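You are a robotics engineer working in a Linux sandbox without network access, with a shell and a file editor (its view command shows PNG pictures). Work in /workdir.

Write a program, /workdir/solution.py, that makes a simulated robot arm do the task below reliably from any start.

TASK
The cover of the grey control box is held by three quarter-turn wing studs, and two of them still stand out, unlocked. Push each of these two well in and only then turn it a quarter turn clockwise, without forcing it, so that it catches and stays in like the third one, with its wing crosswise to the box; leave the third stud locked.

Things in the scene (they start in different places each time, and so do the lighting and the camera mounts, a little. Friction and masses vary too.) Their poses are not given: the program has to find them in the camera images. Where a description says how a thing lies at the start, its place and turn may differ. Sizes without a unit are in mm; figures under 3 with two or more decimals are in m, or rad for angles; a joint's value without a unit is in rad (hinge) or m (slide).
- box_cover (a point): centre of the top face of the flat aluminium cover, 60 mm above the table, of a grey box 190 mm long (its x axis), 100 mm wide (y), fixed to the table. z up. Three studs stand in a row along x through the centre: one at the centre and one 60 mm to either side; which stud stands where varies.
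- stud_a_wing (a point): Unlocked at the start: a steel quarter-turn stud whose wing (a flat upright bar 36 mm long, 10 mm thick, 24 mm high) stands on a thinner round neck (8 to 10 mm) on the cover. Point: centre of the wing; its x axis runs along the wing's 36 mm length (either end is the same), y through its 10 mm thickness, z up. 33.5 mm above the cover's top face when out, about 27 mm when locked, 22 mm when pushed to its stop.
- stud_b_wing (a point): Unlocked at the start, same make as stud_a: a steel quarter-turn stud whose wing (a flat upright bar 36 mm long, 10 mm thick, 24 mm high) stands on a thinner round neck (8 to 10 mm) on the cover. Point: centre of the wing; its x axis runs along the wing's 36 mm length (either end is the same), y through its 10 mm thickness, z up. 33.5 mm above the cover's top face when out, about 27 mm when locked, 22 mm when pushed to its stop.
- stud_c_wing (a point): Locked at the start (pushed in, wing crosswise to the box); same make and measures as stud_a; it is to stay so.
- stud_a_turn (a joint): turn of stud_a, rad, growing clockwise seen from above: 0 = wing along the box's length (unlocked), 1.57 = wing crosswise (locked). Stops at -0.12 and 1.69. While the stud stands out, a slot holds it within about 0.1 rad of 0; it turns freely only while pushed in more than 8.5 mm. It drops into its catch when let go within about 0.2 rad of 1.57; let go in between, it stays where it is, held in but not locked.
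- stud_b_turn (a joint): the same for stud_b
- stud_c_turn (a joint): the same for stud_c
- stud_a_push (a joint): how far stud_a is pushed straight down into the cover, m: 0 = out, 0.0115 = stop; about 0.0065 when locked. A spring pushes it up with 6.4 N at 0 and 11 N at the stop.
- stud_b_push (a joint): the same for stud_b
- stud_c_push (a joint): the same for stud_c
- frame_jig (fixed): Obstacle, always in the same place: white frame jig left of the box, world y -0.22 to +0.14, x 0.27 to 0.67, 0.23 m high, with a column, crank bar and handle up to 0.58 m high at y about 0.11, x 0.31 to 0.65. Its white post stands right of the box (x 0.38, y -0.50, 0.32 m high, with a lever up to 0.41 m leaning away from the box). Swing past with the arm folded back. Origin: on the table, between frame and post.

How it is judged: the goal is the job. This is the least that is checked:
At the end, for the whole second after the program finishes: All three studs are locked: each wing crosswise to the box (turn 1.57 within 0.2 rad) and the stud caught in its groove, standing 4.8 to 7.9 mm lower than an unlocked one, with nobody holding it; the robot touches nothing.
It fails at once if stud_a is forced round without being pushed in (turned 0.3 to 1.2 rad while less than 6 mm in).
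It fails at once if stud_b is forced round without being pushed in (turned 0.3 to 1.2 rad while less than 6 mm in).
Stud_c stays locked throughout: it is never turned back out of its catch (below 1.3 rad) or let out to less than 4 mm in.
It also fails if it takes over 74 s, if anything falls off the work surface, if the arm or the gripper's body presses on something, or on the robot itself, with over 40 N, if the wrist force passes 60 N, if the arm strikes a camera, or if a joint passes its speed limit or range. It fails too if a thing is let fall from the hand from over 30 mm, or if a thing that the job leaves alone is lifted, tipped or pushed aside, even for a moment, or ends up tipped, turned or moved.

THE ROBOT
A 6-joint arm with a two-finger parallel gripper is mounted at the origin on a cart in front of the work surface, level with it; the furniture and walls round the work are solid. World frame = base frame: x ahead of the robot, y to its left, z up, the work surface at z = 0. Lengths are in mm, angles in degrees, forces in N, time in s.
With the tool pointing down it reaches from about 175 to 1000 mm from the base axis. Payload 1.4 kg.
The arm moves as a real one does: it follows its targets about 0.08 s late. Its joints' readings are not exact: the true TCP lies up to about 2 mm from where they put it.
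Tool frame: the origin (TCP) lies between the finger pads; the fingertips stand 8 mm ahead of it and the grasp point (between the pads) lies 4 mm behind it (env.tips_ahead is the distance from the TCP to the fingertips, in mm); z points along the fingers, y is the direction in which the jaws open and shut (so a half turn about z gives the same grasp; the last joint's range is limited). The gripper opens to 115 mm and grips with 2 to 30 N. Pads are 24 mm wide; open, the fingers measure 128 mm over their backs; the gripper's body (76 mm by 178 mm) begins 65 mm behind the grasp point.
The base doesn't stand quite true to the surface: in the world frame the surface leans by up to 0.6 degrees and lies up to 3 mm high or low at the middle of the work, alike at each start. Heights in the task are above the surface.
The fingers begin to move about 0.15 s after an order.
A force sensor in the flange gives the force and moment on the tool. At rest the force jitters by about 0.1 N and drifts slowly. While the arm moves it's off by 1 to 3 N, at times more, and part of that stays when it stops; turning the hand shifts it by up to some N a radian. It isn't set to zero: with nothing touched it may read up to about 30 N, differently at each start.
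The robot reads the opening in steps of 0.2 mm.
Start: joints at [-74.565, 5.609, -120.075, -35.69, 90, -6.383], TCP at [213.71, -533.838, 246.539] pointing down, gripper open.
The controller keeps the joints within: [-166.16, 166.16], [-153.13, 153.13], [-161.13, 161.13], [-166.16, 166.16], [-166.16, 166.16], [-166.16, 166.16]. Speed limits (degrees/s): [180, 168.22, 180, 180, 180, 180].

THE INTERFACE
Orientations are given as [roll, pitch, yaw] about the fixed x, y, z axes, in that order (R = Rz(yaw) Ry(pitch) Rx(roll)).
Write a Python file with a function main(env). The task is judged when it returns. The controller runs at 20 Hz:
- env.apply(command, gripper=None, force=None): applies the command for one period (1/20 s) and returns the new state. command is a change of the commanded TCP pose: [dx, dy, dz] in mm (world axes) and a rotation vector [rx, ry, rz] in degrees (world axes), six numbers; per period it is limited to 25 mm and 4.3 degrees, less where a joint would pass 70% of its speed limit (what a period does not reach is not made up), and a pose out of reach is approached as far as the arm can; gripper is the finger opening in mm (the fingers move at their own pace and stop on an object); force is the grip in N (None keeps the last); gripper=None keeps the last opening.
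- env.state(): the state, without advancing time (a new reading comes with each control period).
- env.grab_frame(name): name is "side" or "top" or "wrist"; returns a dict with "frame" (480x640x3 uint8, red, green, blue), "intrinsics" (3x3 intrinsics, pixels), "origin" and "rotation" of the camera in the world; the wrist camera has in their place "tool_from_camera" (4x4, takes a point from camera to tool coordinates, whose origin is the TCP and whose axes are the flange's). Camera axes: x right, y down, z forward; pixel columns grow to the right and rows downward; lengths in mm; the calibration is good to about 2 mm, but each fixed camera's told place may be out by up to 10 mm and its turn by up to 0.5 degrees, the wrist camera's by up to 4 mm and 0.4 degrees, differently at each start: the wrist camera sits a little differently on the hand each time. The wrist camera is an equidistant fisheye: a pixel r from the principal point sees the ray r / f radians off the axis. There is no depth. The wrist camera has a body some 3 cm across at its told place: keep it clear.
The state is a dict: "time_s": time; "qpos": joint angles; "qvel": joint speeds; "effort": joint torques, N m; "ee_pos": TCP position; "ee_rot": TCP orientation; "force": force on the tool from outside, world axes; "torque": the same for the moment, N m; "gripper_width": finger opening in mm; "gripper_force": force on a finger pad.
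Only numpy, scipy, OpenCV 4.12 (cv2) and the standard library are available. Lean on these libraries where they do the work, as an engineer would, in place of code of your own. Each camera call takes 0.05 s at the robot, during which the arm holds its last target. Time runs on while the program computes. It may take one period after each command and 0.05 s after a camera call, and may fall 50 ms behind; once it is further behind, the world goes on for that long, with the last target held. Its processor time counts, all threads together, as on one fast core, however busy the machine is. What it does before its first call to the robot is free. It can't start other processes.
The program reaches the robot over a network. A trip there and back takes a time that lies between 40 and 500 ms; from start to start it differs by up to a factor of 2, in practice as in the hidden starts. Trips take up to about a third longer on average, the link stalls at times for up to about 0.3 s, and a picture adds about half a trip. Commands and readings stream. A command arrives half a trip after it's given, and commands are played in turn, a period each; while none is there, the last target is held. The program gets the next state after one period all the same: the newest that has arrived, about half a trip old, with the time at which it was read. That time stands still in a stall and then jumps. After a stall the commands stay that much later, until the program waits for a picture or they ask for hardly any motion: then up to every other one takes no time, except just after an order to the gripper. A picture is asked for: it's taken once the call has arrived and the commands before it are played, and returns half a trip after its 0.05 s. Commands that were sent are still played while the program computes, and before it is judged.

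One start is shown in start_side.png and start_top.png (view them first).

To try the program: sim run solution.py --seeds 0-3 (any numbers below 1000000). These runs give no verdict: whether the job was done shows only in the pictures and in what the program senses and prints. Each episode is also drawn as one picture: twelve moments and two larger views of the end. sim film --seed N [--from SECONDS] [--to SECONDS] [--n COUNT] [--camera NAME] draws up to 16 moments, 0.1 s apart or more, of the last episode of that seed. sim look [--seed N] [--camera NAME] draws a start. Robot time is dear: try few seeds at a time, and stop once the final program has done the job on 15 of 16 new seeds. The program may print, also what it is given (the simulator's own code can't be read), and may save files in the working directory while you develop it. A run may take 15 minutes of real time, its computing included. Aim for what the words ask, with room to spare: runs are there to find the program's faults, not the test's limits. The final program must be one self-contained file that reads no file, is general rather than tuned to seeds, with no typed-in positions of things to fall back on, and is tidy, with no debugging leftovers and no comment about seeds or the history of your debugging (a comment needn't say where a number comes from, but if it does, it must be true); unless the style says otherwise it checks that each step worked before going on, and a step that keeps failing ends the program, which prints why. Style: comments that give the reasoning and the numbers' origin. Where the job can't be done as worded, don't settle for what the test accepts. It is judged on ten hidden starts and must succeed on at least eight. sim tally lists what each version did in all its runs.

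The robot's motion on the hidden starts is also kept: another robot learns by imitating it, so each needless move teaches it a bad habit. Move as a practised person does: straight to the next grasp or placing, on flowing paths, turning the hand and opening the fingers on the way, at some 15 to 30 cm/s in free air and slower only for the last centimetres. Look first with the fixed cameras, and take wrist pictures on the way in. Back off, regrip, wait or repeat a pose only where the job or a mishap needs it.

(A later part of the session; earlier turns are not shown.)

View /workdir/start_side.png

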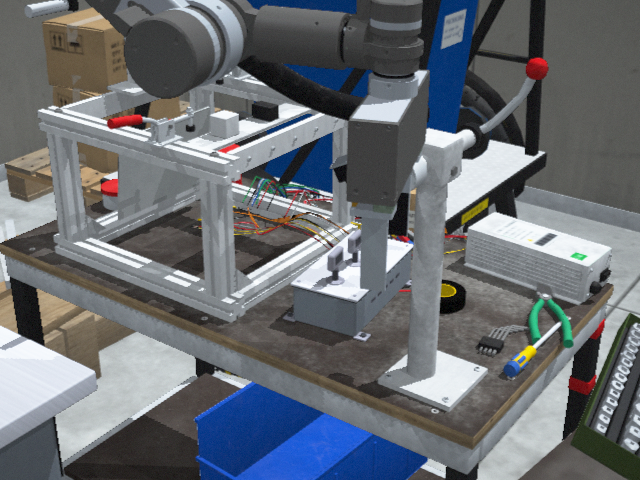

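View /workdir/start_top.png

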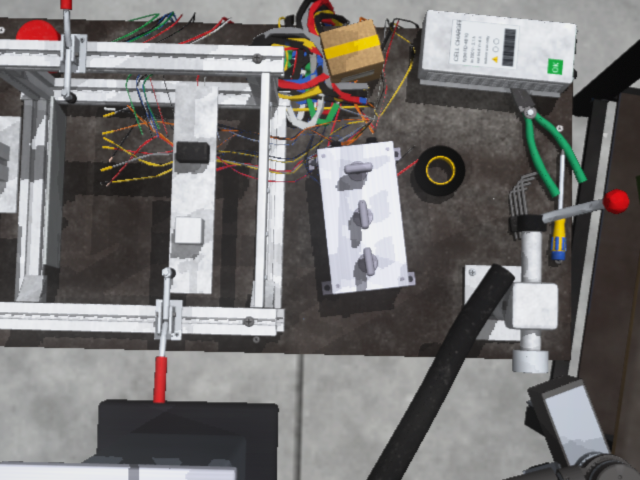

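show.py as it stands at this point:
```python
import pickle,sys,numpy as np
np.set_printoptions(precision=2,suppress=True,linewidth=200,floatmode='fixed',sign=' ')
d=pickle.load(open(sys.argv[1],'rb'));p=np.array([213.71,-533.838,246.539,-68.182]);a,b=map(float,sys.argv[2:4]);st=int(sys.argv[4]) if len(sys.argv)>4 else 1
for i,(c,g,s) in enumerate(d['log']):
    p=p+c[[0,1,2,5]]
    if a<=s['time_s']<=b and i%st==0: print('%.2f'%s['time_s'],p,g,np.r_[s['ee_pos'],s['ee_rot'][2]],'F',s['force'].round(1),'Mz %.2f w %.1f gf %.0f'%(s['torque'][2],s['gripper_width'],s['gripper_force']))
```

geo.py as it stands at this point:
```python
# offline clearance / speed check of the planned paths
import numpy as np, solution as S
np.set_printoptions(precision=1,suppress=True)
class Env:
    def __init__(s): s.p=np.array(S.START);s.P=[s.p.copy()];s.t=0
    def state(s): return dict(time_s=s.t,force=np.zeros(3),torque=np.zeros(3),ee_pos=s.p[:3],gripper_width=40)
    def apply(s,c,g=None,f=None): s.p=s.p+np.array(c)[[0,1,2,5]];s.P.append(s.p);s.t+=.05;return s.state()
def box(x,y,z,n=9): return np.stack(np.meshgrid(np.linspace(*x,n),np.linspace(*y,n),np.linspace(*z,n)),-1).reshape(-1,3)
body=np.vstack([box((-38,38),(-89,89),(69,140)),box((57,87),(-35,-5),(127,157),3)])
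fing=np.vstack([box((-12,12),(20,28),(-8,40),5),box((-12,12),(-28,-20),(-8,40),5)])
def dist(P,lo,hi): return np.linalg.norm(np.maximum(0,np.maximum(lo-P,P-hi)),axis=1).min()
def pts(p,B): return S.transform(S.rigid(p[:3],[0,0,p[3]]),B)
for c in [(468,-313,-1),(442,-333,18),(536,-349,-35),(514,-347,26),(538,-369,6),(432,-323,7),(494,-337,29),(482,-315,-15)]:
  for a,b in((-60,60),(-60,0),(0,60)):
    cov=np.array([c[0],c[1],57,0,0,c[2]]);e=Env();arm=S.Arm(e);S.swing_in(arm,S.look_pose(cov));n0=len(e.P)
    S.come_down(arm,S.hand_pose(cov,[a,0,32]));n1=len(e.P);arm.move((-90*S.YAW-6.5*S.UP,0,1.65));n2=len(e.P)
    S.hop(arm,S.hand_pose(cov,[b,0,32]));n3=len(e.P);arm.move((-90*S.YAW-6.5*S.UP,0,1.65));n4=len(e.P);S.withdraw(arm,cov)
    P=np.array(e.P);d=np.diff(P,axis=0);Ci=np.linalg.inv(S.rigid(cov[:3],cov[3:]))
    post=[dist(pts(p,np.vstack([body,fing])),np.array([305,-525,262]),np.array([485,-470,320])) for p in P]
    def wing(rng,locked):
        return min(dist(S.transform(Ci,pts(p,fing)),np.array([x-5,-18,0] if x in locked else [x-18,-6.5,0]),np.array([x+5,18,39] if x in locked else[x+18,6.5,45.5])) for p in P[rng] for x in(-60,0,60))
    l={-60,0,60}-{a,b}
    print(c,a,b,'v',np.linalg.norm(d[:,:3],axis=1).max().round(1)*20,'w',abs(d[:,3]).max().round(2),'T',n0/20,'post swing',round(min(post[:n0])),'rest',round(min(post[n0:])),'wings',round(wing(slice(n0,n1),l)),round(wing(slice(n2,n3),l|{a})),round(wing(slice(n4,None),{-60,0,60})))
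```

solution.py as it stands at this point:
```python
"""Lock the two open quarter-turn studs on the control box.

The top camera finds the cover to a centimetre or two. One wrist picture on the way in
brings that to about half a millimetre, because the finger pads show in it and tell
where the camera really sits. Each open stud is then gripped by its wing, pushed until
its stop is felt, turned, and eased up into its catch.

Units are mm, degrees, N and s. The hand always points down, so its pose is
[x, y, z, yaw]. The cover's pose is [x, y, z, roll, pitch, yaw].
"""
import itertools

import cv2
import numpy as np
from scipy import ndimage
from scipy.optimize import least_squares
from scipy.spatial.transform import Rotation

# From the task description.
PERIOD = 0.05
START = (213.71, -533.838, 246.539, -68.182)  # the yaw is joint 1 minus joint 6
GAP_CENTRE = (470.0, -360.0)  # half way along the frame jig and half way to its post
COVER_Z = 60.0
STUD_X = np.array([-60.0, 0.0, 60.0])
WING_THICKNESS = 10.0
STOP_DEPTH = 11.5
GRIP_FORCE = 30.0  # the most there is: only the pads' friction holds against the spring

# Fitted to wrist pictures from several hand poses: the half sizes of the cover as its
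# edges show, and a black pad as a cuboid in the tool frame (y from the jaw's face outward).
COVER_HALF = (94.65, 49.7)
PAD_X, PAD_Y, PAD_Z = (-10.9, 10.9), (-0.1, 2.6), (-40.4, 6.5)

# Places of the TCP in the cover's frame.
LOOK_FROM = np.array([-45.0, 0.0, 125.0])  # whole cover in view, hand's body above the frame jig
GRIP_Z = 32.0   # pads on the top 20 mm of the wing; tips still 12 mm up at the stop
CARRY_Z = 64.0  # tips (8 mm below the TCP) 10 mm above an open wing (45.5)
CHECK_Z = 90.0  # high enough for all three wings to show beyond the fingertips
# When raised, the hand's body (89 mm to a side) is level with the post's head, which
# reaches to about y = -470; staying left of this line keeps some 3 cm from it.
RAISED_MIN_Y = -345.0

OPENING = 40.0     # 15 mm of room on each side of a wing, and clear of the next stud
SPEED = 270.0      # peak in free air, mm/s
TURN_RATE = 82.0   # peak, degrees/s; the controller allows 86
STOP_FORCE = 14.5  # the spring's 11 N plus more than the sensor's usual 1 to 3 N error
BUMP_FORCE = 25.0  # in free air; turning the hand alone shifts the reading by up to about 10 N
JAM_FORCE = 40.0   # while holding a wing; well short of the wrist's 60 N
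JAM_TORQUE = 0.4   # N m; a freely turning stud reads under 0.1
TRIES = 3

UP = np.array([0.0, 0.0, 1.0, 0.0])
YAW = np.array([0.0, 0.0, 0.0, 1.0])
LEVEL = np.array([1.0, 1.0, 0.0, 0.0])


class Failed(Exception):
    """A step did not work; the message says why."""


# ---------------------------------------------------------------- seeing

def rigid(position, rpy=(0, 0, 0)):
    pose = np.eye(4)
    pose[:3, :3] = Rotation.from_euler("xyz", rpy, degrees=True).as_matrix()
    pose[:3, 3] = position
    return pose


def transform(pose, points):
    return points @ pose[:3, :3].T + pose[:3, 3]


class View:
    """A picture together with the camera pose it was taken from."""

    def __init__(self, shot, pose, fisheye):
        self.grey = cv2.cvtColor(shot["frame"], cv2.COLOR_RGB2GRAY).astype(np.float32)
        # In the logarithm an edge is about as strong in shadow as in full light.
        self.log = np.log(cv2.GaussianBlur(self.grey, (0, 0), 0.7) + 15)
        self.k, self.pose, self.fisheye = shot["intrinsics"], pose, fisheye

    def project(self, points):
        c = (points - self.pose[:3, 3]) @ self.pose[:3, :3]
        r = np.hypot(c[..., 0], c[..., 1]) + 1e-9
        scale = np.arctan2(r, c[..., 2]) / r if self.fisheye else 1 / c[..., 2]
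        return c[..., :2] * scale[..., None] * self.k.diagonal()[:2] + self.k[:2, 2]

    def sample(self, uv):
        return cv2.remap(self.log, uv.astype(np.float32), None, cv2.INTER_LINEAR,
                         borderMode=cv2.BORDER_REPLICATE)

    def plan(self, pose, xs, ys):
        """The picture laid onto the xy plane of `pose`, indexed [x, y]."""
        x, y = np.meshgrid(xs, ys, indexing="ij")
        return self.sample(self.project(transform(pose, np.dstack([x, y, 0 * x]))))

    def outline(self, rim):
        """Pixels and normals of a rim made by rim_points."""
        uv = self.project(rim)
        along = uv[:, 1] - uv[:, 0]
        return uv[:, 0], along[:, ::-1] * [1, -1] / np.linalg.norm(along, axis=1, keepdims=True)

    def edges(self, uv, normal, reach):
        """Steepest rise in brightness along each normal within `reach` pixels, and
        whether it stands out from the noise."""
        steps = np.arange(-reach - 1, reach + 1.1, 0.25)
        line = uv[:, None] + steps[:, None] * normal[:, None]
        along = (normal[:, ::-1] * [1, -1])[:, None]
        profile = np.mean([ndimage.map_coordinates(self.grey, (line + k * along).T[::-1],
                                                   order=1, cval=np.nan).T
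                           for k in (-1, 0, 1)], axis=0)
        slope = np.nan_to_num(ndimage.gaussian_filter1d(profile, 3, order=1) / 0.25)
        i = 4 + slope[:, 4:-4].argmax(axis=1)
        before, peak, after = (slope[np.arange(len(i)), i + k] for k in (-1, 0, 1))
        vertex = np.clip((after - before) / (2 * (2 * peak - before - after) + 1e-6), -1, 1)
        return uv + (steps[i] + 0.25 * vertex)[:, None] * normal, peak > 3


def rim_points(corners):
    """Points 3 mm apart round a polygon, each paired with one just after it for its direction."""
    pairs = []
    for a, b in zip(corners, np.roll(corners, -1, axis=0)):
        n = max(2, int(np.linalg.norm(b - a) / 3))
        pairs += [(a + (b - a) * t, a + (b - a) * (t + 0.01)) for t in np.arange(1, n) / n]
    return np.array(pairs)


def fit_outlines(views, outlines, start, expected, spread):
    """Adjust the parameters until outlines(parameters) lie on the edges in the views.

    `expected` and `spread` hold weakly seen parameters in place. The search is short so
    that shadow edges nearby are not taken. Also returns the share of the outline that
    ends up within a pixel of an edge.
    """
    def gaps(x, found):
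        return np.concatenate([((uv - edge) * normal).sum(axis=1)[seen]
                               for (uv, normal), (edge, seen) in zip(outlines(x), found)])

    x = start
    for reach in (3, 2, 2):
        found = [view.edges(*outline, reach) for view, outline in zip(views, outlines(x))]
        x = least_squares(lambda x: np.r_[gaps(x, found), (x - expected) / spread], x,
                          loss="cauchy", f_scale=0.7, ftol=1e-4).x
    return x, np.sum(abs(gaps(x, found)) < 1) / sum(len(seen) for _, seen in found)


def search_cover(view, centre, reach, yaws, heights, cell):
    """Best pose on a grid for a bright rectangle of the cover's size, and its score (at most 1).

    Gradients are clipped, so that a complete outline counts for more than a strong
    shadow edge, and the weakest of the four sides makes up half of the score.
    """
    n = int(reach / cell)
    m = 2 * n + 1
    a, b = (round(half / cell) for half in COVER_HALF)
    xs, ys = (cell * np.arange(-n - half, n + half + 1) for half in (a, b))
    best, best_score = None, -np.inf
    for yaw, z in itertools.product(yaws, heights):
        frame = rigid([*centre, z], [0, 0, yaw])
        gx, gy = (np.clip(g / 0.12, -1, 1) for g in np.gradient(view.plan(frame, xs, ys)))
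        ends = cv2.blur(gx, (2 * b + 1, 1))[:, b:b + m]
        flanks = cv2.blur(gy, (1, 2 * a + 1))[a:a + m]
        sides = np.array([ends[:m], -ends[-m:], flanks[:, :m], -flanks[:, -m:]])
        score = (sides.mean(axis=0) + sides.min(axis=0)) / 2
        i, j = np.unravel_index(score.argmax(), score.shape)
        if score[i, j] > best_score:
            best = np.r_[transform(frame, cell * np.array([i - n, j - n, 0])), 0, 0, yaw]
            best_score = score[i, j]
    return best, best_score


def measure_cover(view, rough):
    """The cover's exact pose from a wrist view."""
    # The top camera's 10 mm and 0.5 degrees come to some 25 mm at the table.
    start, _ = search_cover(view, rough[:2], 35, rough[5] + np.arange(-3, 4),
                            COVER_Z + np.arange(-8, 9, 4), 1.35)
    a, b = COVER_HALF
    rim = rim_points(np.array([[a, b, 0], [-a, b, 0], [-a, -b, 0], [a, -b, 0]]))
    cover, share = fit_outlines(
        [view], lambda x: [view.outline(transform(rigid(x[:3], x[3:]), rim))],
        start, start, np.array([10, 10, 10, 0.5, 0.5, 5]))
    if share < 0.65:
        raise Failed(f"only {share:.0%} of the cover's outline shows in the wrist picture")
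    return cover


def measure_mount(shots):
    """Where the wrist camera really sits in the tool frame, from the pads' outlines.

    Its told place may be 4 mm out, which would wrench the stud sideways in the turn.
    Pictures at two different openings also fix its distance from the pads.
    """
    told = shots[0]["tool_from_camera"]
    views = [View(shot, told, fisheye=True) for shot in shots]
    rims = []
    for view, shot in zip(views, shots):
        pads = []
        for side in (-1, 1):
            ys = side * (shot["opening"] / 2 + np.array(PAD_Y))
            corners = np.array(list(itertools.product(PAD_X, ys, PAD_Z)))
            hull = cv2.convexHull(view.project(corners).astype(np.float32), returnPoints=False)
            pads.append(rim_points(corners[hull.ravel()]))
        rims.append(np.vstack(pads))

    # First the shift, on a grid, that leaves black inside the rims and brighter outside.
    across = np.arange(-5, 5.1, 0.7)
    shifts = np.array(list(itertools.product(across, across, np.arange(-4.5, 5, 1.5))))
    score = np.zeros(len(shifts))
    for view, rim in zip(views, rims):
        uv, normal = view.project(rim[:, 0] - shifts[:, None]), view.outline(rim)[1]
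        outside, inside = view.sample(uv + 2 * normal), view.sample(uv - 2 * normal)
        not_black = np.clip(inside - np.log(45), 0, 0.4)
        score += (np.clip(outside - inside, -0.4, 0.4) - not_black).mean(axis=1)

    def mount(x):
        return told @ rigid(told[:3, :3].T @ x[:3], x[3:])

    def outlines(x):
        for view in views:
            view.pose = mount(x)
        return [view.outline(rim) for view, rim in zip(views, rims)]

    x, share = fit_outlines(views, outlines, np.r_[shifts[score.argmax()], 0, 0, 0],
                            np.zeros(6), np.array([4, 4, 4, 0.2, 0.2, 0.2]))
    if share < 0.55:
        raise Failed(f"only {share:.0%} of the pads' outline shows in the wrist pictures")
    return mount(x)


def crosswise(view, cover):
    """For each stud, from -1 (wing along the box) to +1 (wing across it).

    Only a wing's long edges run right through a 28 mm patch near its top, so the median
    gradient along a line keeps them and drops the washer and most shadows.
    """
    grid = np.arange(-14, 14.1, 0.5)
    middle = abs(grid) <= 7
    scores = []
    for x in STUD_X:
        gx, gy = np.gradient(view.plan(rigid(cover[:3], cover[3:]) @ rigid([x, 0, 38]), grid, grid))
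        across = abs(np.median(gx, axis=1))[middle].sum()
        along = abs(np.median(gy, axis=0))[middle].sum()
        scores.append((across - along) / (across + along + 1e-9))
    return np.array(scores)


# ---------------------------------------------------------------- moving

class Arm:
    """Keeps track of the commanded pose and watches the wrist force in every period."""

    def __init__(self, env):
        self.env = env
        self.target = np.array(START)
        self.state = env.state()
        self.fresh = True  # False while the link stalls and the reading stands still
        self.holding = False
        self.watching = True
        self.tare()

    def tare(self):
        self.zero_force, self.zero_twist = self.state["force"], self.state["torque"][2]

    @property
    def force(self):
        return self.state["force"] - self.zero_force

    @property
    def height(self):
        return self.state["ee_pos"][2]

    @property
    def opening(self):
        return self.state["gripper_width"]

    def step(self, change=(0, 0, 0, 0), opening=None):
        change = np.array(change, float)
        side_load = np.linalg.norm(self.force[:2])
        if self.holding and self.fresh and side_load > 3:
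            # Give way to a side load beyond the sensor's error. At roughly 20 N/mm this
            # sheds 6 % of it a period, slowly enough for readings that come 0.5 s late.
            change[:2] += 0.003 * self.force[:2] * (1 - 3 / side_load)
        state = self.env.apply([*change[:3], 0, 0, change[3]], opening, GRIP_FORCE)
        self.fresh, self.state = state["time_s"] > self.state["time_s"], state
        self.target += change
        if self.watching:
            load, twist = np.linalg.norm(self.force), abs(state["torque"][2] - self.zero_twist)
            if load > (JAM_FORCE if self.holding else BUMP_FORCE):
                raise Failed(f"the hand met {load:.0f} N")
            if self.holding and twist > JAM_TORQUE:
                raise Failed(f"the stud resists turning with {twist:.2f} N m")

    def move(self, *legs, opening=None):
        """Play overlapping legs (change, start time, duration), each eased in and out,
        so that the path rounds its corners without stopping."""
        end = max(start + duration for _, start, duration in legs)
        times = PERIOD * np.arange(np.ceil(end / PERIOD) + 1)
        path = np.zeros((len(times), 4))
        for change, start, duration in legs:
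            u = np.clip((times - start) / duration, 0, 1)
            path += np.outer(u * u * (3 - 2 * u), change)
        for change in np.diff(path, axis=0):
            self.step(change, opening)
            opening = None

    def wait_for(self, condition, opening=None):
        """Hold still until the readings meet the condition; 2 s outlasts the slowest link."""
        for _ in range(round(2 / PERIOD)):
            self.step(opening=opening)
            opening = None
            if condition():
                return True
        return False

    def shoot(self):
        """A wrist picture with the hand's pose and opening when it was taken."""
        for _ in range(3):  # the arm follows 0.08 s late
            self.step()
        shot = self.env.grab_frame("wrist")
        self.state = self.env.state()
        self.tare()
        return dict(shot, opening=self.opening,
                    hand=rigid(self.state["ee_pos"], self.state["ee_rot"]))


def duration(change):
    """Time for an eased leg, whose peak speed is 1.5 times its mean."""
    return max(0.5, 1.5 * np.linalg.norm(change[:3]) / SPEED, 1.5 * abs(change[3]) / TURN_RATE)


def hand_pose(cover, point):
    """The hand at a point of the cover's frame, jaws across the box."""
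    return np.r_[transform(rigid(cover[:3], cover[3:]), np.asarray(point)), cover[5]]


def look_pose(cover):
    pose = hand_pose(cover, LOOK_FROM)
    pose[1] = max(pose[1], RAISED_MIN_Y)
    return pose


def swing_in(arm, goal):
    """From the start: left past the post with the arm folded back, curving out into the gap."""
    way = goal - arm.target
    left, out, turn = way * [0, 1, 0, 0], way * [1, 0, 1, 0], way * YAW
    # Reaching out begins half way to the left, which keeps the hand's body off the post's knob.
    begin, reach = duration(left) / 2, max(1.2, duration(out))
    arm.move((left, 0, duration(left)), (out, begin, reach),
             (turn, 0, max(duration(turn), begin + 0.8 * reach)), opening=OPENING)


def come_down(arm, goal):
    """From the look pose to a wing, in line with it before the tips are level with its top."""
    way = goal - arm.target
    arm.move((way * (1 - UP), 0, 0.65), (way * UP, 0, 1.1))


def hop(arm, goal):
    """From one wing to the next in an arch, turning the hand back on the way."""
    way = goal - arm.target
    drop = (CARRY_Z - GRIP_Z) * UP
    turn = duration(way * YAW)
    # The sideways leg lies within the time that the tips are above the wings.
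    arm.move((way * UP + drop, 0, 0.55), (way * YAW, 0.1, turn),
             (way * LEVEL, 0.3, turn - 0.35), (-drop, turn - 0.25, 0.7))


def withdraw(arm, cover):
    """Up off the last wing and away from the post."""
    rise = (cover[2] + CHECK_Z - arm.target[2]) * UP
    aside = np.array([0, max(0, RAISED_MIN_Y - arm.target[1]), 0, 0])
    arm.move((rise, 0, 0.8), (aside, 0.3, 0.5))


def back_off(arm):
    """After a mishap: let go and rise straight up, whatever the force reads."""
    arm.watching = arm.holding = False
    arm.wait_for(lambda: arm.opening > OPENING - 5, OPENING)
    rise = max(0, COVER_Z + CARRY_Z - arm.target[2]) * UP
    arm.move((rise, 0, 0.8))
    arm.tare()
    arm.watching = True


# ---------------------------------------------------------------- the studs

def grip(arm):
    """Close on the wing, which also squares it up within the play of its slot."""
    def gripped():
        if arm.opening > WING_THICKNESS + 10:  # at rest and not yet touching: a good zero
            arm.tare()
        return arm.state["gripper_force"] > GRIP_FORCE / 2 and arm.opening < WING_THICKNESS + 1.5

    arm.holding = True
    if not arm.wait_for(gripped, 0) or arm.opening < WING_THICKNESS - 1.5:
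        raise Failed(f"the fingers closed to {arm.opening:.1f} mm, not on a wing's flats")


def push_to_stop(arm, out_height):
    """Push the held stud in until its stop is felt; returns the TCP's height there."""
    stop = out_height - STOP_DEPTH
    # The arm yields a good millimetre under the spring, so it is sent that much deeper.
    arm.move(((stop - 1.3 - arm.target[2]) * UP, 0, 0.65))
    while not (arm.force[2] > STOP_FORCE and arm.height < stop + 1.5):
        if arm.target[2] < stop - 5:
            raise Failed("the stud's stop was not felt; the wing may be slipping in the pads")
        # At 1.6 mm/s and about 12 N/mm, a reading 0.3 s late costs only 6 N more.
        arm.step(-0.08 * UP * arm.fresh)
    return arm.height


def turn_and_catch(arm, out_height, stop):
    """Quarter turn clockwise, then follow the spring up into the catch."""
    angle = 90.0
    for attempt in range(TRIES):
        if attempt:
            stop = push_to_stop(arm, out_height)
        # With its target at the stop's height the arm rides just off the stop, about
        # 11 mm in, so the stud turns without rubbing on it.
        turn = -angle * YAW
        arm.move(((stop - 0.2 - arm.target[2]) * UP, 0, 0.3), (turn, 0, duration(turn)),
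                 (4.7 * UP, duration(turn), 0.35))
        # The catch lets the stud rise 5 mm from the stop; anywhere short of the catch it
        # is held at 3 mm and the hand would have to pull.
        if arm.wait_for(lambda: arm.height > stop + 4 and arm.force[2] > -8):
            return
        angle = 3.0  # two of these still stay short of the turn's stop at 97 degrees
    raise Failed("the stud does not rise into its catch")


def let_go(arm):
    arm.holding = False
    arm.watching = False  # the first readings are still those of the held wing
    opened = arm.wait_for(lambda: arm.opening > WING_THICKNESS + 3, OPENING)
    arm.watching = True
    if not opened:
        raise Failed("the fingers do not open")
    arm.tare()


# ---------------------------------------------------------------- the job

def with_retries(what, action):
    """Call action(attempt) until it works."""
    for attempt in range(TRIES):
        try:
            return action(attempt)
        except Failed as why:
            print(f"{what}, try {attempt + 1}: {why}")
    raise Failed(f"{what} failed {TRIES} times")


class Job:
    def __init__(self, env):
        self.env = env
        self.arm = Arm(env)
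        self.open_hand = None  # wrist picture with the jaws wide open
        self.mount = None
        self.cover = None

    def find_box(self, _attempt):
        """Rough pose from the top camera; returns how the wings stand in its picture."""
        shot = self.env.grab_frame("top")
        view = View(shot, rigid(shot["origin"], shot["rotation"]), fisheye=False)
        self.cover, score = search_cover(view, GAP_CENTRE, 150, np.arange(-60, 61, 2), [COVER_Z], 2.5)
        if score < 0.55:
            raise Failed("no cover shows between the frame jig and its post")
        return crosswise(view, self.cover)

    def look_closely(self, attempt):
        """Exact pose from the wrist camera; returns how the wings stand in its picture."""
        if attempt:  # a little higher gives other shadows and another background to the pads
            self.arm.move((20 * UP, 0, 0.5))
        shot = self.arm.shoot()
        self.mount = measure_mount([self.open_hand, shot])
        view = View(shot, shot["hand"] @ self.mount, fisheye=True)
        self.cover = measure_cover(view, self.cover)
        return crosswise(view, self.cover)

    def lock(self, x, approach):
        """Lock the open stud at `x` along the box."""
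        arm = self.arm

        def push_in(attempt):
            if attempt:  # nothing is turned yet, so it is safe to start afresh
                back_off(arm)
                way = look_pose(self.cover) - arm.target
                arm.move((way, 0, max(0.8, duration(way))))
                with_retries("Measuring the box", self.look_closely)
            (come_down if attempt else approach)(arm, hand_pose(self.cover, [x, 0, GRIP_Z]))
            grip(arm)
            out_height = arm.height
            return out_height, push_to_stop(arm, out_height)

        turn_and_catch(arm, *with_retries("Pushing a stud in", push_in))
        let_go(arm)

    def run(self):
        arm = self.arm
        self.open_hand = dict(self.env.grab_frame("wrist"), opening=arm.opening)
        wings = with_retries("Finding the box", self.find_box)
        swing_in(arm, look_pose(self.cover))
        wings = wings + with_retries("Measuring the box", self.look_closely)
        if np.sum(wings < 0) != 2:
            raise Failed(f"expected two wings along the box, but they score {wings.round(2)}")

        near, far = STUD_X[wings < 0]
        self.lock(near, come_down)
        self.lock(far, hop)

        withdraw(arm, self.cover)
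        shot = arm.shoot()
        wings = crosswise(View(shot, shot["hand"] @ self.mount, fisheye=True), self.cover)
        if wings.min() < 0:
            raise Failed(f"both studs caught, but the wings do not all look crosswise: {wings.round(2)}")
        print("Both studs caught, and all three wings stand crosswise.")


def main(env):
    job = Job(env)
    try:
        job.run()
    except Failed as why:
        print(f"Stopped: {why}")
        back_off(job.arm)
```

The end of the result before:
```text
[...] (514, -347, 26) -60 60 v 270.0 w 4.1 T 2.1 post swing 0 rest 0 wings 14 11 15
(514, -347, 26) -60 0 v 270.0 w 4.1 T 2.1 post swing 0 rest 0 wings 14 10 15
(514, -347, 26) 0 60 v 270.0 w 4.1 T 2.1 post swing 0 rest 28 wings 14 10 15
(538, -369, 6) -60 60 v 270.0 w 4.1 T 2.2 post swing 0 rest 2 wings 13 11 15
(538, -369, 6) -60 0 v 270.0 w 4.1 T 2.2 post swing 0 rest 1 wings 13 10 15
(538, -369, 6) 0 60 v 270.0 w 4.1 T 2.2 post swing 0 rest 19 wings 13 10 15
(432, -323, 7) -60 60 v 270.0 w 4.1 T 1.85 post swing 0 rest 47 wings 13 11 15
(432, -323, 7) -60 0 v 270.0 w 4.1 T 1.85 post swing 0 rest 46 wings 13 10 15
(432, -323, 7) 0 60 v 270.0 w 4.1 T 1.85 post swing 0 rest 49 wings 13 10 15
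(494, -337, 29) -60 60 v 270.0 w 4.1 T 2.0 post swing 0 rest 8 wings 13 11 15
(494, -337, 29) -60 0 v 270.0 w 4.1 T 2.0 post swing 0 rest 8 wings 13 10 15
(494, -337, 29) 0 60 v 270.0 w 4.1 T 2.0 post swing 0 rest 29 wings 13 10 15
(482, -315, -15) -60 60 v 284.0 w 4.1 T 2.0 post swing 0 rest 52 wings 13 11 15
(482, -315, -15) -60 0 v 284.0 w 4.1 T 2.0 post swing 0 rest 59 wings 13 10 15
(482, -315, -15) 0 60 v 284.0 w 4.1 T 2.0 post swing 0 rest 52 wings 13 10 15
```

```bash
cd /workdir; python3 - <<'E'
s=open('solution.py').read()
old=s[s.index("    way = goal - arm.target\n    left, out, turn"):s.index("def come_down")]
new='''    way = goal - arm.target
    # The hand's body starts just above the post's knob, so it lifts while passing it and
    # reaches out only from half way to the left.
    lift = 30 * UP
    left, out, turn = way * [0, 1, 0, 0], way * [1, 0, 1, 0] - lift, way * YAW
    begin, reach = 0.55 * duration(left), max(1.2, duration(out))
    arm.move((lift, 0, 0.5), (left, 0, duration(left)), (out, begin, reach),
             (turn, 0, max(duration(turn), begin + 0.8 * reach)), opening=OPENING)


'''
s=s.replace(old,new);open('solution.py','w').write(s)
g=open('geo.py').read()
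g=g.replace("post=[dist(pts(p,np.vstack([body,fing])),np.array([305,-525,262]),np.array([485,-470,320])) for p in P]","post=[min(dist(pts(p,np.vstack([body,fing])),np.array(lo),np.array(hi)) for lo,hi in(([308,-517,266],[356,-478,305]),([356,-521,262],[404,-472,315]),([404,-512,270],[485,-482,300]))) for p in P]").replace("round(min(post[:n0])),","np.array(post[:n0:3]).round(),")
open('geo.py','w').write(g)
E
python3 geo.py | awk 'NR%3==1'; cat solution.py wrap.py > trial.py; sim run trial.py --seeds 1,8,12
```

```text
(468, -313, -1) -60 60 v 270.0 w 4.1 T 2.05 post swing [ 12.  17.  30.  46.  75. 100. 100.  78.  70.  66.  69.  71.  71.  71.] rest 67 wings 13 11 15
(442, -333, 18) -60 60 v 270.0 w 4.1 T 1.85 post swing [12. 17. 30. 54. 83. 88. 61. 42. 42. 37. 31. 31. 31.] rest 24 wings 13 11 15
(536, -349, -35) -60 60 v 270.0 w 4.1 T 2.4 post swing [ 12.  17.  30.  44.  69.  98. 110. 106.  90.  66.  60.  55.  55.  64.
  64.  64.] rest 47 wings 13 11 15
(514, -347, 26) -60 60 v 270.0 w 4.1 T 2.2 post swing [12. 17. 30. 52. 81. 94. 73. 45. 40. 38. 31. 34. 40. 40. 40.] rest 13 wings 13 11 15
(538, -369, 6) -60 60 v 270.0 w 4.1 T 2.3 post swing [12. 17. 30. 49. 79. 98. 90. 59. 38. 33. 37. 36. 38. 45. 45. 45.] rest 14 wings 13 11 15
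(432, -323, 7) -60 60 v 270.0 w 4.1 T 1.9 post swing [12. 17. 30. 50. 79. 96. 82. 59. 58. 56. 54. 51. 51.] rest 49 wings 13 11 15
(494, -337, 29) -60 60 v 270.0 w 4.1 T 2.1 post swing [12. 17. 30. 52. 82. 92. 68. 44. 42. 36. 30. 36. 41. 41.] rest 20 wings 13 11 15
(482, -315, -15) -60 60 v 270.0 w 4.1 T 2.15 post swing [ 12.  17.  30.  45.  70. 100. 110. 101.  84.  78.  72.  73.  77.  82.
  83.] rest 71 wings 13 11 15
seed 1: stopped at 15.82 s: the program stopped with an error, or used up its computing time (15.82 s, 0.25 s of it while the program computed)
  peaks (forces smoothed over 0.04 s; joint_speed as a share of its limit): {'wrist_N': 23.33, 'joint_speed': 0.45}
  printed:
    Traceback (most recent call last):
      File "/workdir/trial.py", line 545, in main
        name = 'd/r%d.pkl' % (pics[0][1]['origin'][2] * 100)
                              ~~~~~~~~~~^^^^^^^^^^
    KeyError: 'origin'
    Both studs caught, and all three wings stand crosswise.
seed 8: stopped at 17.05 s: the program stopped with an error, or used up its computing time (17.05 s, 0.24 s of it while the program computed)
  peaks (forces smoothed over 0.04 s; joint_speed as a share of its limit): {'wrist_N': 21.21, 'joint_speed': 0.45}
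  printed:
    Traceback (most recent call last):
      File "/workdir/trial.py", line 545, in main
        name = 'd/r%d.pkl' % (pics[0][1]['origin'][2] * 100)
                              ~~~~~~~~~~^^^^^^^^^^
    KeyError: 'origin'
    Both studs caught, and all three wings stand crosswise.
seed 12: stopped at 16.62 s: the program stopped with an error, or used up its computing time (16.62 s, 0.23 s of it while the program computed)
  peaks (forces smoothed over 0.04 s; joint_speed as a share of its limit): {'wrist_N': 20.56, 'joint_speed': 0.45}
  printed:
    Traceback (most recent call last):
      File "/workdir/trial.py", line 545, in main
        name = 'd/r%d.pkl' % (pics[0][1]['origin'][2] * 100)
                              ~~~~~~~~~~^^^^^^^^^^
    KeyError: 'origin'
    Both studs caught, and all three wings stand crosswise.
seed 1 drawn, picture: /workdir/pics/film_8_1.png
seed 8 drawn, picture: /workdir/pics/film_8_8.png
seed 12 drawn, picture: /workdir/pics/film_8_12.png
3 run
```

```bash
cd /workdir; sed -i "s/pics\[0\]\[1\]\['origin'\]/pics[1][1]['origin']/" wrap.py
cat >> wrap.py <<'E'
_f, _c, _s = fit_outlines, crosswise, search_cover
def fit_outlines(*a):
    r = _f(*a); print('fit', r[0], round(r[1], 2)); return r
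def crosswise(*a):
    r = _c(*a); print('wings', r); return r
def search_cover(*a):
    r = _s(*a); print('search', r[0], round(float(r[1]), 2)); return r
E
cat solution.py wrap.py > trial.py; sim run trial.py --seeds 6,20,23,25
```

View /workdir/pics/film_8_8.png

```text
seed 6: ran (17.15 s, 0.19 s of it while the program computed)
  peaks (forces smoothed over 0.04 s; joint_speed as a share of its limit): {'wrist_N': 22.32, 'joint_speed': 0.45}
  printed:
    search [ 479.68 -321.19   60.      0.      0.    -14.  ] 0.95
    wings [-0.94  0.98 -0.89]
    fit [0.63 0.28 3.13 0.12 0.07 0.12] 0.98
    search [ 480.   -314.31   60.      0.      0.    -14.  ] 0.85
    fit [ 480.06 -314.93   58.61   -0.29    0.02  -14.08] 0.94
    wings [-0.96  0.99 -0.99]
    wings [0.92 0.86 0.93]
    Both studs caught, and all three wings stand crosswise.
    d/r141641.pkl
seed 20: ran (17.15 s, 0.31 s of it while the program computed)
  peaks (forces smoothed over 0.04 s; joint_speed as a share of its limit): {'wrist_N': 20.81, 'joint_speed': 0.45}
  printed:
    search [ 453.5  -338.72   60.      0.      0.     16.  ] 0.94
    wings [-0.91  0.78 -0.94]
    fit [-0.2   1.39  1.7   0.25  0.05  0.25] 0.93
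    search [ 455.5  -326.82   60.      0.      0.     17.  ] 0.89
    fit [ 455.08 -327.11   57.2     0.18    0.2    16.91] 0.95
    wings [-0.98  0.9  -0.95]
    wings [0.88 0.82 0.89]
    Both studs caught, and all three wings stand crosswise.
    d/r141477.pkl
seed 23: ran (9.89 s, 0.21 s of it while the program computed)
  peaks (forces smoothed over 0.04 s; joint_speed as a share of its limit): {'wrist_N': 22.26, 'joint_speed': 0.45}
  printed:
    search [ 496.84 -329.92   60.      0.      0.    -12.  ] 0.99
    wings [-0.71  0.88 -0.53]
    fit [ 1.3   1.25  3.33  0.19 -0.05 -0.17] 0.99
    search [ 496.92 -321.71   60.      0.      0.    -10.  ] 0.84
    fit [ 496.52 -322.04   57.8    -0.19    0.14  -10.68] 0.95
    wings [-0.97  0.94 -0.92]
    Stopped: the stud resists turning with 0.41 N m
    d/r141498.pkl
seed 25: ran (19.6 s, 0.28 s of it while the program computed)
  peaks (forces smoothed over 0.04 s; joint_speed as a share of its limit): {'wrist_N': 21.09, 'joint_speed': 0.45}
  printed:
    search [ 529.28 -373.88   60.      0.      0.      6.  ] 0.96
    wings [-0.85  0.66 -0.93]
    fit [2.53 3.71 0.67 0.02 0.19 0.12] 0.96
    search [ 538.11 -367.52   56.      0.      0.      6.  ] 0.93
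    fit [ 538.03 -368.29   57.58   -0.1     0.07    5.76] 0.93
    wings [-0.98  0.82 -0.94]
    wings [0.82 0.94 0.93]
    Both studs caught, and all three wings stand crosswise.
    d/r140525.pkl
seed 6 drawn, picture: /workdir/pics/film_12_6.png
seed 20 drawn, picture: /workdir/pics/film_12_20.png
seed 23 drawn, picture: /workdir/pics/film_12_23.png
seed 25 drawn, picture: /workdir/pics/film_12_25.png
4 run
```

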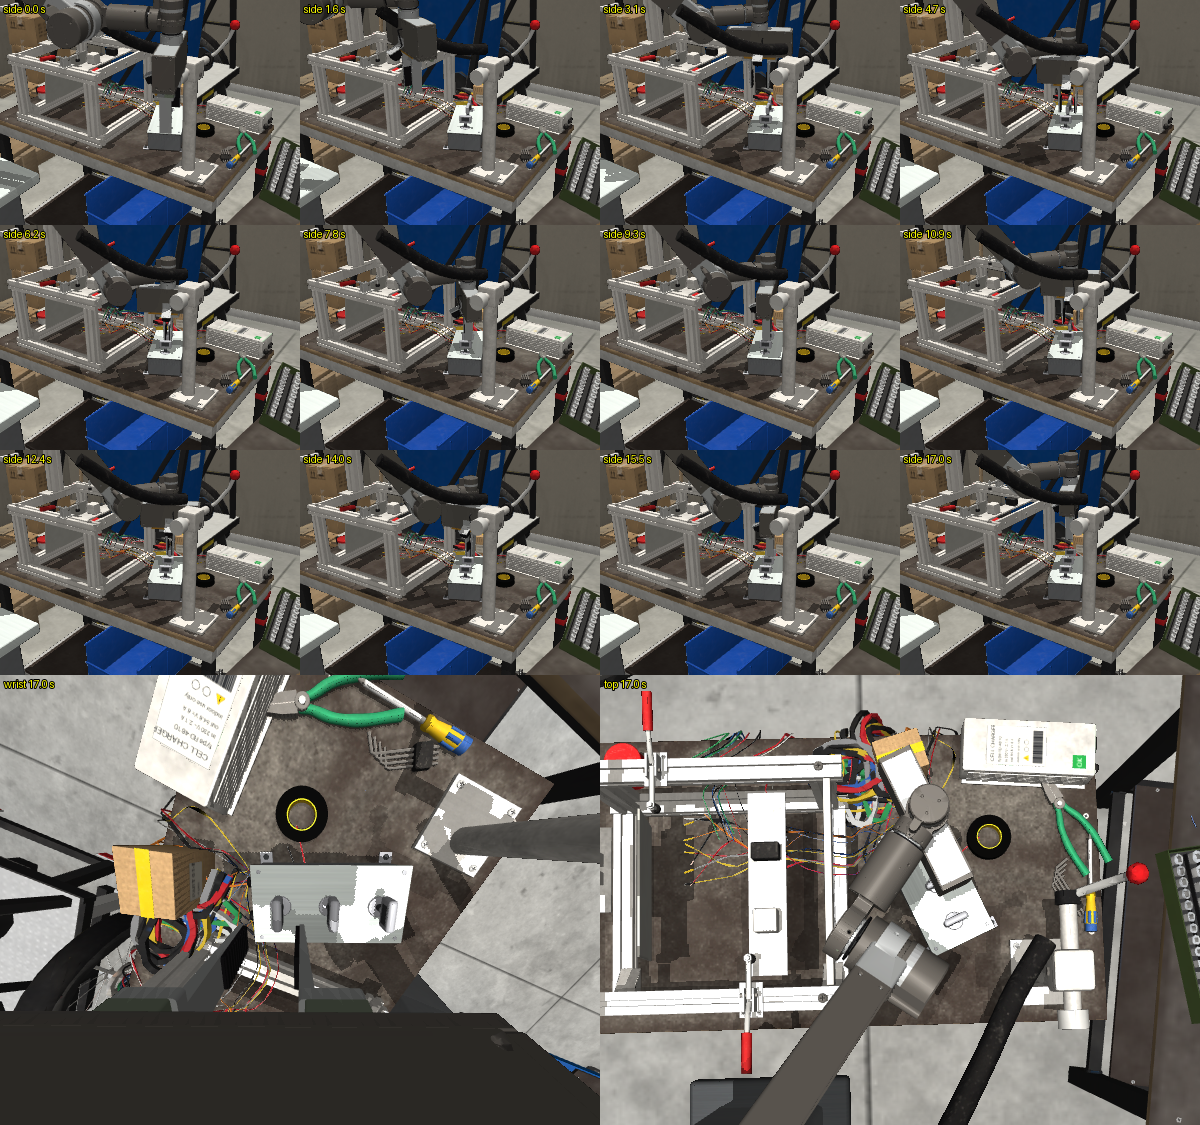

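```bash
cd /workdir; python3 show.py d/r141498.pkl 4.4 9.2; python3 - <<'E'
import pickle,glob,numpy as np
np.set_printoptions(precision=2,suppress=True,linewidth=200)
for p in sorted(glob.glob('d/r*.pkl')):
    L=[s for _,_,s in pickle.load(open(p,'rb'))['log']]
    print(p,'Mz free',np.array([(s['ee_rot'][2],s['torque'][2]) for s in L[0:50:8]]).ravel())
    g=np.array([s['gripper_force']>15 for s in L]);i=np.flatnonzero(np.diff(g.astype(int)))
    for a,b in zip(i[::2],i[1::2]): print('   held',np.array([s['torque'][2] for s in L[a:b+8:6]]))
E
```

```text
4.41 [ 437.65 -310.82   89.94  -10.68] None [ 437.29 -310.48   88.97  -10.68] F [-12.80   9.70  -0.50] Mz 0.52 w 40.0 gf 0
4.46 [ 437.65 -310.82   89.94  -10.68] None [ 437.40 -310.56   89.33  -10.68] F [-12.80   9.70  -0.60] Mz 0.53 w 39.3 gf 0
4.48 [ 437.65 -310.82   89.94  -10.68] None [ 437.44 -310.62   89.53  -10.68] F [-13.20  10.10  -0.90] Mz 0.52 w 37.3 gf 0
4.55 [ 437.65 -310.82   89.94  -10.68] None [ 437.57 -310.73   89.99  -10.68] F [-12.30  10.20  -0.60] Mz 0.50 w 29.0 gf 0
4.59 [ 437.65 -310.82   89.94  -10.68] None [ 437.62 -310.76   90.15  -10.68] F [-12.10  10.20  -0.80] Mz 0.51 w 22.8 gf 0
4.66 [ 437.65 -310.82   89.94  -10.68] None [ 437.64 -310.78   90.22  -10.68] F [-12.50  10.20  -1.00] Mz 0.51 w 12.4 gf 0
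4.70 [ 437.65 -310.82   89.94  -10.68] None [ 437.57 -310.93   90.24  -10.69] F [-10.90   8.00  -2.70] Mz 0.51 w 9.9 gf 30
4.76 [ 437.65 -310.82   89.73  -10.68] None [ 437.58 -310.95   90.25  -10.69] F [-11.40   8.00  -3.40] Mz 0.53 w 9.9 gf 30
4.81 [ 437.65 -310.82   89.15  -10.68] None [ 437.58 -310.95   90.25  -10.69] F [-11.10   8.20  -3.40] Mz 0.53 w 9.9 gf 30
4.85 [ 437.65 -310.82   88.25  -10.68] None [ 437.58 -310.95   90.25  -10.69] F [-11.30   8.20  -3.60] Mz 0.50 w 9.9 gf 30
4.91 [ 437.65 -310.82   87.12  -10.68] None [ 437.58 -310.95   90.25  -10.69] F [-11.60   8.20  -3.80] Mz 0.52 w 9.9 gf 30
4.95 [ 437.65 -310.82   85.82  -10.68] None [ 437.58 -310.95   90.25  -10.69] F [-11.10   8.60  -3.70] Mz 0.52 w 9.9 gf 30
5.01 [ 437.65 -310.82   84.41  -10.68] None [ 437.67 -311.03   90.18  -10.69] F [-16.30  13.00   4.60] Mz 0.51 w 9.9 gf 30
5.06 [ 437.65 -310.82   82.97  -10.68] None [ 437.69 -311.06   89.67  -10.69] F [-18.50  14.50   6.20] Mz 0.51 w 9.9 gf 30
5.10 [ 437.64 -310.81   81.57  -10.68] None [ 437.69 -311.06   88.85  -10.69] F [-18.40  14.50   6.70] Mz 0.51 w 9.9 gf 30
5.15 [ 437.62 -310.81   80.26  -10.68] None [ 437.69 -311.07   87.58  -10.69] F [-18.80  14.10   7.00] Mz 0.51 w 9.9 gf 30
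5.20 [ 437.61 -310.80   79.13  -10.68] None [ 437.69 -311.08   86.12  -10.69] F [-18.80  14.40   6.90] Mz 0.50 w 9.9 gf 30
5.25 [ 437.60 -310.79   78.24  -10.68] None [ 437.68 -311.09   84.59  -10.69] F [-19.10  13.80   7.70] Mz 0.50 w 9.9 gf 30
5.31 [ 437.59 -310.78   77.65  -10.68] None [ 437.68 -311.11   82.87  -10.70] F [-19.40  14.30   8.50] Mz 0.51 w 9.9 gf 30
5.36 [ 437.57 -310.78   77.44  -10.68] None [ 437.67 -311.11   81.51  -10.70] F [-19.70  14.10   9.30] Mz 0.50 w 9.9 gf 30
5.40 [ 437.56 -310.77   77.36  -10.68] None [ 437.66 -311.12   80.51  -10.70] F [-20.00  13.80   9.50] Mz 0.50 w 9.9 gf 30
5.46 [ 437.54 -310.76   77.28  -10.68] None [ 437.66 -311.12   79.37  -10.70] F [-19.70  13.80   9.30] Mz 0.50 w 9.9 gf 30
5.51 [ 437.53 -310.75   77.20  -10.68] None [ 437.66 -311.14   78.72  -10.70] F [-20.40  14.10   9.80] Mz 0.52 w 9.9 gf 30
5.55 [ 437.51 -310.75   77.12  -10.68] None [ 437.72 -311.19   78.58  -10.69] F [-23.90  17.40  18.10] Mz 0.52 w 9.9 gf 30
5.61 [ 437.48 -310.73   77.21  -10.93] None [ 437.72 -311.19   78.58  -10.69] F [-24.00  17.70  17.60] Mz 0.51 w 9.9 gf 30
5.66 [ 437.46 -310.71   77.45  -11.64] None [ 437.72 -311.19   78.59  -10.69] F [-24.00  17.40  17.20] Mz 0.51 w 9.9 gf 30
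5.70 [ 437.43 -310.69   77.75  -12.79] None [ 437.72 -311.19   78.59  -10.69] F [-23.50  17.70  16.90] Mz 0.50 w 9.9 gf 30
5.76 [ 437.40 -310.68   78.05  -14.35] None [ 437.71 -311.19   78.59  -10.72] F [-23.50  17.70  17.20] Mz 0.52 w 9.9 gf 30
5.81 [ 437.37 -310.66   78.28  -16.28] None [ 437.70 -311.18   78.59  -11.04] F [-23.40  17.40  17.00] Mz 0.51 w 9.9 gf 30
5.85 [ 437.35 -310.64   78.38  -18.56] None [ 437.70 -311.18   78.59  -11.60] F [-23.00  17.30  16.70] Mz 0.52 w 9.9 gf 30
5.91 [ 437.32 -310.63   78.38  -21.16] None [ 437.66 -311.14   78.64  -12.86] F [-20.40  14.90  11.60] Mz 0.51 w 9.9 gf 30
5.96 [ 437.31 -310.62   78.38  -24.04] None [ 437.64 -311.12   78.74  -14.37] F [-19.20  14.10  10.10] Mz 0.52 w 9.9 gf 30
6.00 [ 437.29 -310.61   78.38  -27.18] None [ 437.64 -311.13   78.88  -15.93] F [-18.90  13.50  10.10] Mz 0.52 w 9.9 gf 30
6.04 [ 437.28 -310.60   78.38  -30.55] None [ 437.64 -311.13   79.02  -17.73] F [-19.10  13.40   9.70] Mz 0.51 w 9.9 gf 30
6.09 [ 437.27 -310.60   78.38  -34.11] None [ 437.65 -311.13   79.11  -20.18] F [-18.70  13.20  10.00] Mz 0.52 w 9.9 gf 30
6.16 [ 437.26 -310.59   78.38  -37.83] None [ 437.65 -311.13   79.13  -23.92] F [-18.20  12.80  10.00] Mz 0.51 w 9.9 gf 30
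6.21 [ 437.25 -310.59   78.38  -41.69] None [ 437.65 -311.13   79.12  -27.03] F [-17.20  13.00   9.70] Mz 0.48 w 9.9 gf 30
6.25 [ 437.24 -310.58   78.38  -45.66] None [ 437.65 -311.14   79.12  -29.79] F [-17.50  12.50   9.90] Mz 0.48 w 9.9 gf 30
6.31 [ 437.23 -310.58   78.38  -49.70] None [ 437.66 -311.15   79.13  -33.90] F [-16.60  12.30   9.40] Mz 0.46 w 9.9 gf 30
6.35 [ 437.23 -310.58   78.38  -53.78] None [ 437.65 -311.14   79.13  -36.97] F [-15.80  11.50   8.90] Mz 0.44 w 9.9 gf 30
6.41 [ 437.22 -310.58   78.38  -57.88] None [ 437.65 -311.15   79.14  -41.43] F [-15.90  11.60  10.20] Mz 0.42 w 9.9 gf 30
6.46 [ 437.22 -310.58   78.38  -61.97] None [ 437.65 -311.16   79.14  -45.38] F [-15.40  10.80   9.10] Mz 0.40 w 9.9 gf 30
6.51 [ 437.22 -310.58   78.38  -66.00] None [ 437.65 -311.16   79.14  -49.40] F [-15.80  11.30   9.90] Mz 0.39 w 9.9 gf 30
6.54 [ 437.22 -310.58   78.38  -69.96] None [ 437.65 -311.17   79.14  -52.11] F [-16.20  10.30   9.30] Mz 0.38 w 9.9 gf 30
6.60 [ 437.21 -310.58   78.38  -73.81] None [ 437.65 -311.17   79.15  -56.87] F [-15.10   9.20   9.50] Mz 0.35 w 9.9 gf 30
6.66 [ 437.21 -310.58   78.38  -77.53] None [ 437.66 -311.17   79.15  -61.62] F [-15.50  10.10  10.10] Mz 0.32 w 9.9 gf 30
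6.67 [ 437.21 -310.58   78.38  -81.08] None [ 437.65 -311.17   79.14  -62.97] F [-14.80   9.20  10.10] Mz 0.30 w 9.9 gf 30
6.74 [ 437.21 -310.58   78.38  -84.43] None [ 437.65 -311.19   79.16  -68.29] F [-13.30   8.90   9.60] Mz 0.25 w 9.9 gf 30
6.78 [ 437.21 -310.58   78.38  -87.55] None [ 437.64 -311.18   79.15  -70.89] F [-14.20   8.30   9.70] Mz 0.23 w 9.9 gf 30
6.86 [ 437.21 -310.58   78.38  -90.41] None [ 437.64 -311.19   79.15  -77.15] F [-14.60   8.60   9.00] Mz 0.20 w 9.9 gf 30
6.91 [ 437.21 -310.58   78.38  -92.99] None [ 437.63 -311.19   79.14  -80.70] F [-14.30   7.70   9.60] Mz 0.15 w 9.9 gf 30
6.93 [ 437.21 -310.58   78.38  -95.24] None [ 437.63 -311.19   79.14  -82.40] F [-13.60   7.00   9.50] Mz 0.14 w 9.9 gf 30
7.00 [ 437.21 -310.58   78.38  -97.15] None [ 437.63 -311.20   79.15  -86.67] F [-14.30   6.90   9.70] Mz 0.10 w 9.9 gf 30
7.04 [ 437.21 -310.58   78.38  -97.15] 40.0 [ 437.62 -311.20   79.14  -89.11] F [-14.10   7.10   9.20] Mz 0.07 w 9.9 gf 30
7.06 [ 437.21 -310.58   78.38  -97.15] None [ 437.62 -311.20   79.15  -90.04] F [-13.90   6.90   9.40] Mz 0.08 w 9.9 gf 30
7.06 [ 437.21 -310.58   78.38  -97.15] None [ 437.62 -311.20   79.15  -90.04] F [-13.90   6.90   9.40] Mz 0.08 w 9.9 gf 30
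7.06 [ 437.21 -310.58   78.38  -97.15] None [ 437.62 -311.20   79.15  -90.04] F [-13.90   6.90   9.40] Mz 0.08 w 9.9 gf 30
7.06 [ 437.21 -310.58   78.38  -97.15] None [ 437.62 -311.20   79.15  -90.04] F [-13.90   6.90   9.40] Mz 0.08 w 9.9 gf 30
7.31 [ 437.21 -310.58   78.38  -97.15] None [ 437.79 -311.11   79.14  -97.03] F [-7.70  1.30 -0.70] Mz 0.00 w 10.6 gf 0
7.36 [ 437.21 -310.58   78.38  -97.15] None [ 437.83 -311.03   79.11  -97.09] F [-7.50  1.40 -0.20] Mz -0.01 w 15.2 gf 0
7.41 [ 437.21 -310.58   78.38  -97.15] None [ 437.78 -311.00   79.06  -97.11] F [-7.70  1.60 -0.70] Mz 0.00 w 22.1 gf 0
7.46 [ 437.21 -310.58   78.38  -97.15] None [ 437.74 -310.95   79.01  -97.12] F [-7.90  1.50 -0.80] Mz 0.02 w 29.6 gf 0
7.51 [ 437.21 -310.58   78.38  -97.15] None [ 437.70 -310.93   78.98  -97.13] F [-7.60  1.90 -0.30] Mz 0.00 w 36.2 gf 0
7.54 [ 437.21 -310.58   78.89  -97.15] None [ 437.69 -310.90   78.96  -97.13] F [-7.70  2.10 -0.80] Mz -0.01 w 38.0 gf 0
7.59 [ 437.21 -310.58   80.34  -97.15] None [ 437.67 -310.89   78.94  -97.13] F [-7.70  1.60 -0.60] Mz -0.00 w 39.3 gf 0
7.66 [ 437.21 -310.58   82.59  -97.15] None [ 437.62 -310.85   78.89  -97.14] F [-7.40  1.70 -0.80] Mz 0.00 w 39.8 gf 0
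7.71 [ 437.21 -310.58   85.50  -97.15] None [ 437.55 -310.78   78.83  -97.14] F [-7.70  1.70 -0.50] Mz 0.00 w 40.0 gf 0
7.74 [ 437.21 -310.58   88.96  -97.15] None [ 437.50 -310.75   78.79  -97.14] F [-7.60  1.60 -0.40] Mz -0.00 w 40.0 gf 0
7.81 [ 437.21 -310.58   92.81  -97.15] None [ 437.42 -310.70   78.73  -97.14] F [-7.70  1.80 -0.30] Mz 0.00 w 40.0 gf 0
7.86 [ 437.21 -310.58   96.93  -97.15] None [ 437.35 -310.65   78.66  -97.14] F [-7.70  1.80 -0.50] Mz 0.01 w 40.0 gf 0
7.91 [ 437.21 -310.58  101.19  -97.15] None [ 437.11 -310.45   78.50  -97.15] F [-8.10  1.70 -0.70] Mz 0.01 w 40.0 gf 0
7.93 [ 437.21 -310.58  105.44  -97.15] None [ 436.94 -310.30   78.56  -97.15] F [-8.00  1.90 -0.40] Mz -0.00 w 40.0 gf 0
8.00 [ 437.21 -310.58  109.56  -97.15] None [ 436.53 -309.94   80.04  -97.15] F [-7.60  1.90 -1.30] Mz -0.01 w 40.0 gf 0
8.03 [ 437.21 -310.58  113.42  -97.15] None [ 436.46 -309.87   81.19  -97.15] F [-8.10  1.90 -1.90] Mz -0.01 w 40.0 gf 0
8.09 [ 437.21 -310.58  116.87  -97.15] None [ 436.43 -309.86   85.65  -97.15] F [-7.60  1.80 -2.40] Mz 0.00 w 40.0 gf 0
8.15 [ 437.21 -310.58  119.79  -97.15] None [ 436.45 -309.88   90.62  -97.15] F [-8.20  1.70 -0.70] Mz 0.00 w 40.0 gf 0
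8.19 [ 437.21 -310.58  122.04  -97.15] None [ 436.52 -309.94   94.51  -97.15] F [-8.70  2.00 -1.20] Mz 0.01 w 40.0 gf 0
8.23 [ 437.21 -310.58  123.49  -97.15] None [ 436.67 -310.08   98.55  -97.15] F [-7.50  2.50 -1.10] Mz -0.00 w 40.0 gf 0
8.30 [ 437.21 -310.58  124.00  -97.15] None [ 437.02 -310.39  105.00  -97.15] F [-8.60  2.50 -1.10] Mz 0.01 w 40.0 gf 0
d/r140525.pkl Mz free [-68.18   0.07 -63.53   0.07 -45.08   0.07 -21.33   0.02  -1.44   0.02   6.02   0.02   6.    -0.01]
   held [ 0.    0.01  0.   -0.01 -0.   -0.    0.01  0.04  0.05  0.05  0.05  0.06  0.06  0.09  0.09  0.08  0.1   0.09  0.09  0.07]
   held [ 0.01  0.01 -0.02 -0.03 -0.01 -0.02 -0.02 -0.02  0.02  0.02  0.04  0.06  0.06  0.07  0.07  0.06]
d/r141477.pkl Mz free [-68.18   0.04 -61.57   0.07 -35.58   0.11  -4.51   0.09  13.95   0.04  15.99   0.06  16.46   0.06]
   held [0.04 0.06 0.04 0.04 0.05 0.1  0.11 0.1  0.08 0.04 0.04 0.01 0.02]
   held [0.05 0.06 0.02 0.03 0.04 0.02 0.03 0.09 0.1  0.1  0.05 0.03 0.02 0.03 0.02]
d/r141498.pkl Mz free [-68.18   0.24 -64.89   0.28 -51.37   0.36 -32.74   0.48 -17.25   0.52 -11.95   0.51 -11.99   0.51]
   held [ 0.51  0.52  0.5   0.52  0.52  0.51  0.4   0.25  0.07 -0.01]
d/r141641.pkl Mz free [-68.18  -0.23 -64.05  -0.23 -55.46  -0.3  -40.36  -0.3  -22.85  -0.39 -14.29  -0.39 -14.01  -0.39]
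   held [-0.38 -0.38 -0.4  -0.43 -0.39 -0.34 -0.28 -0.2  -0.16 -0.09 -0.13 -0.11]
   held [-0.39 -0.39 -0.4  -0.4  -0.4  -0.42 -0.39 -0.37 -0.33 -0.25 -0.18 -0.12 -0.1  -0.09 -0.11]
d/r141983.pkl Mz free [-68.18   0.04 -65.51   0.04 -52.78   0.01 -30.95   0.01 -10.52  -0.02  -1.19  -0.01   0.07  -0.01]
   held [-0.    0.   -0.01 -0.   -0.   -0.   -0.01 -0.01 -0.02 -0.01 -0.   -0.    0.    0.02  0.04  0.04  0.04  0.05  0.05  0.04  0.09  0.09  0.05]
   held [-0.01 -0.01 -0.02 -0.03 -0.02 -0.03 -0.02 -0.02 -0.03 -0.02 -0.    0.    0.01  0.01  0.03  0.04  0.04  0.03  0.05  0.04  0.02  0.04  0.06]
```

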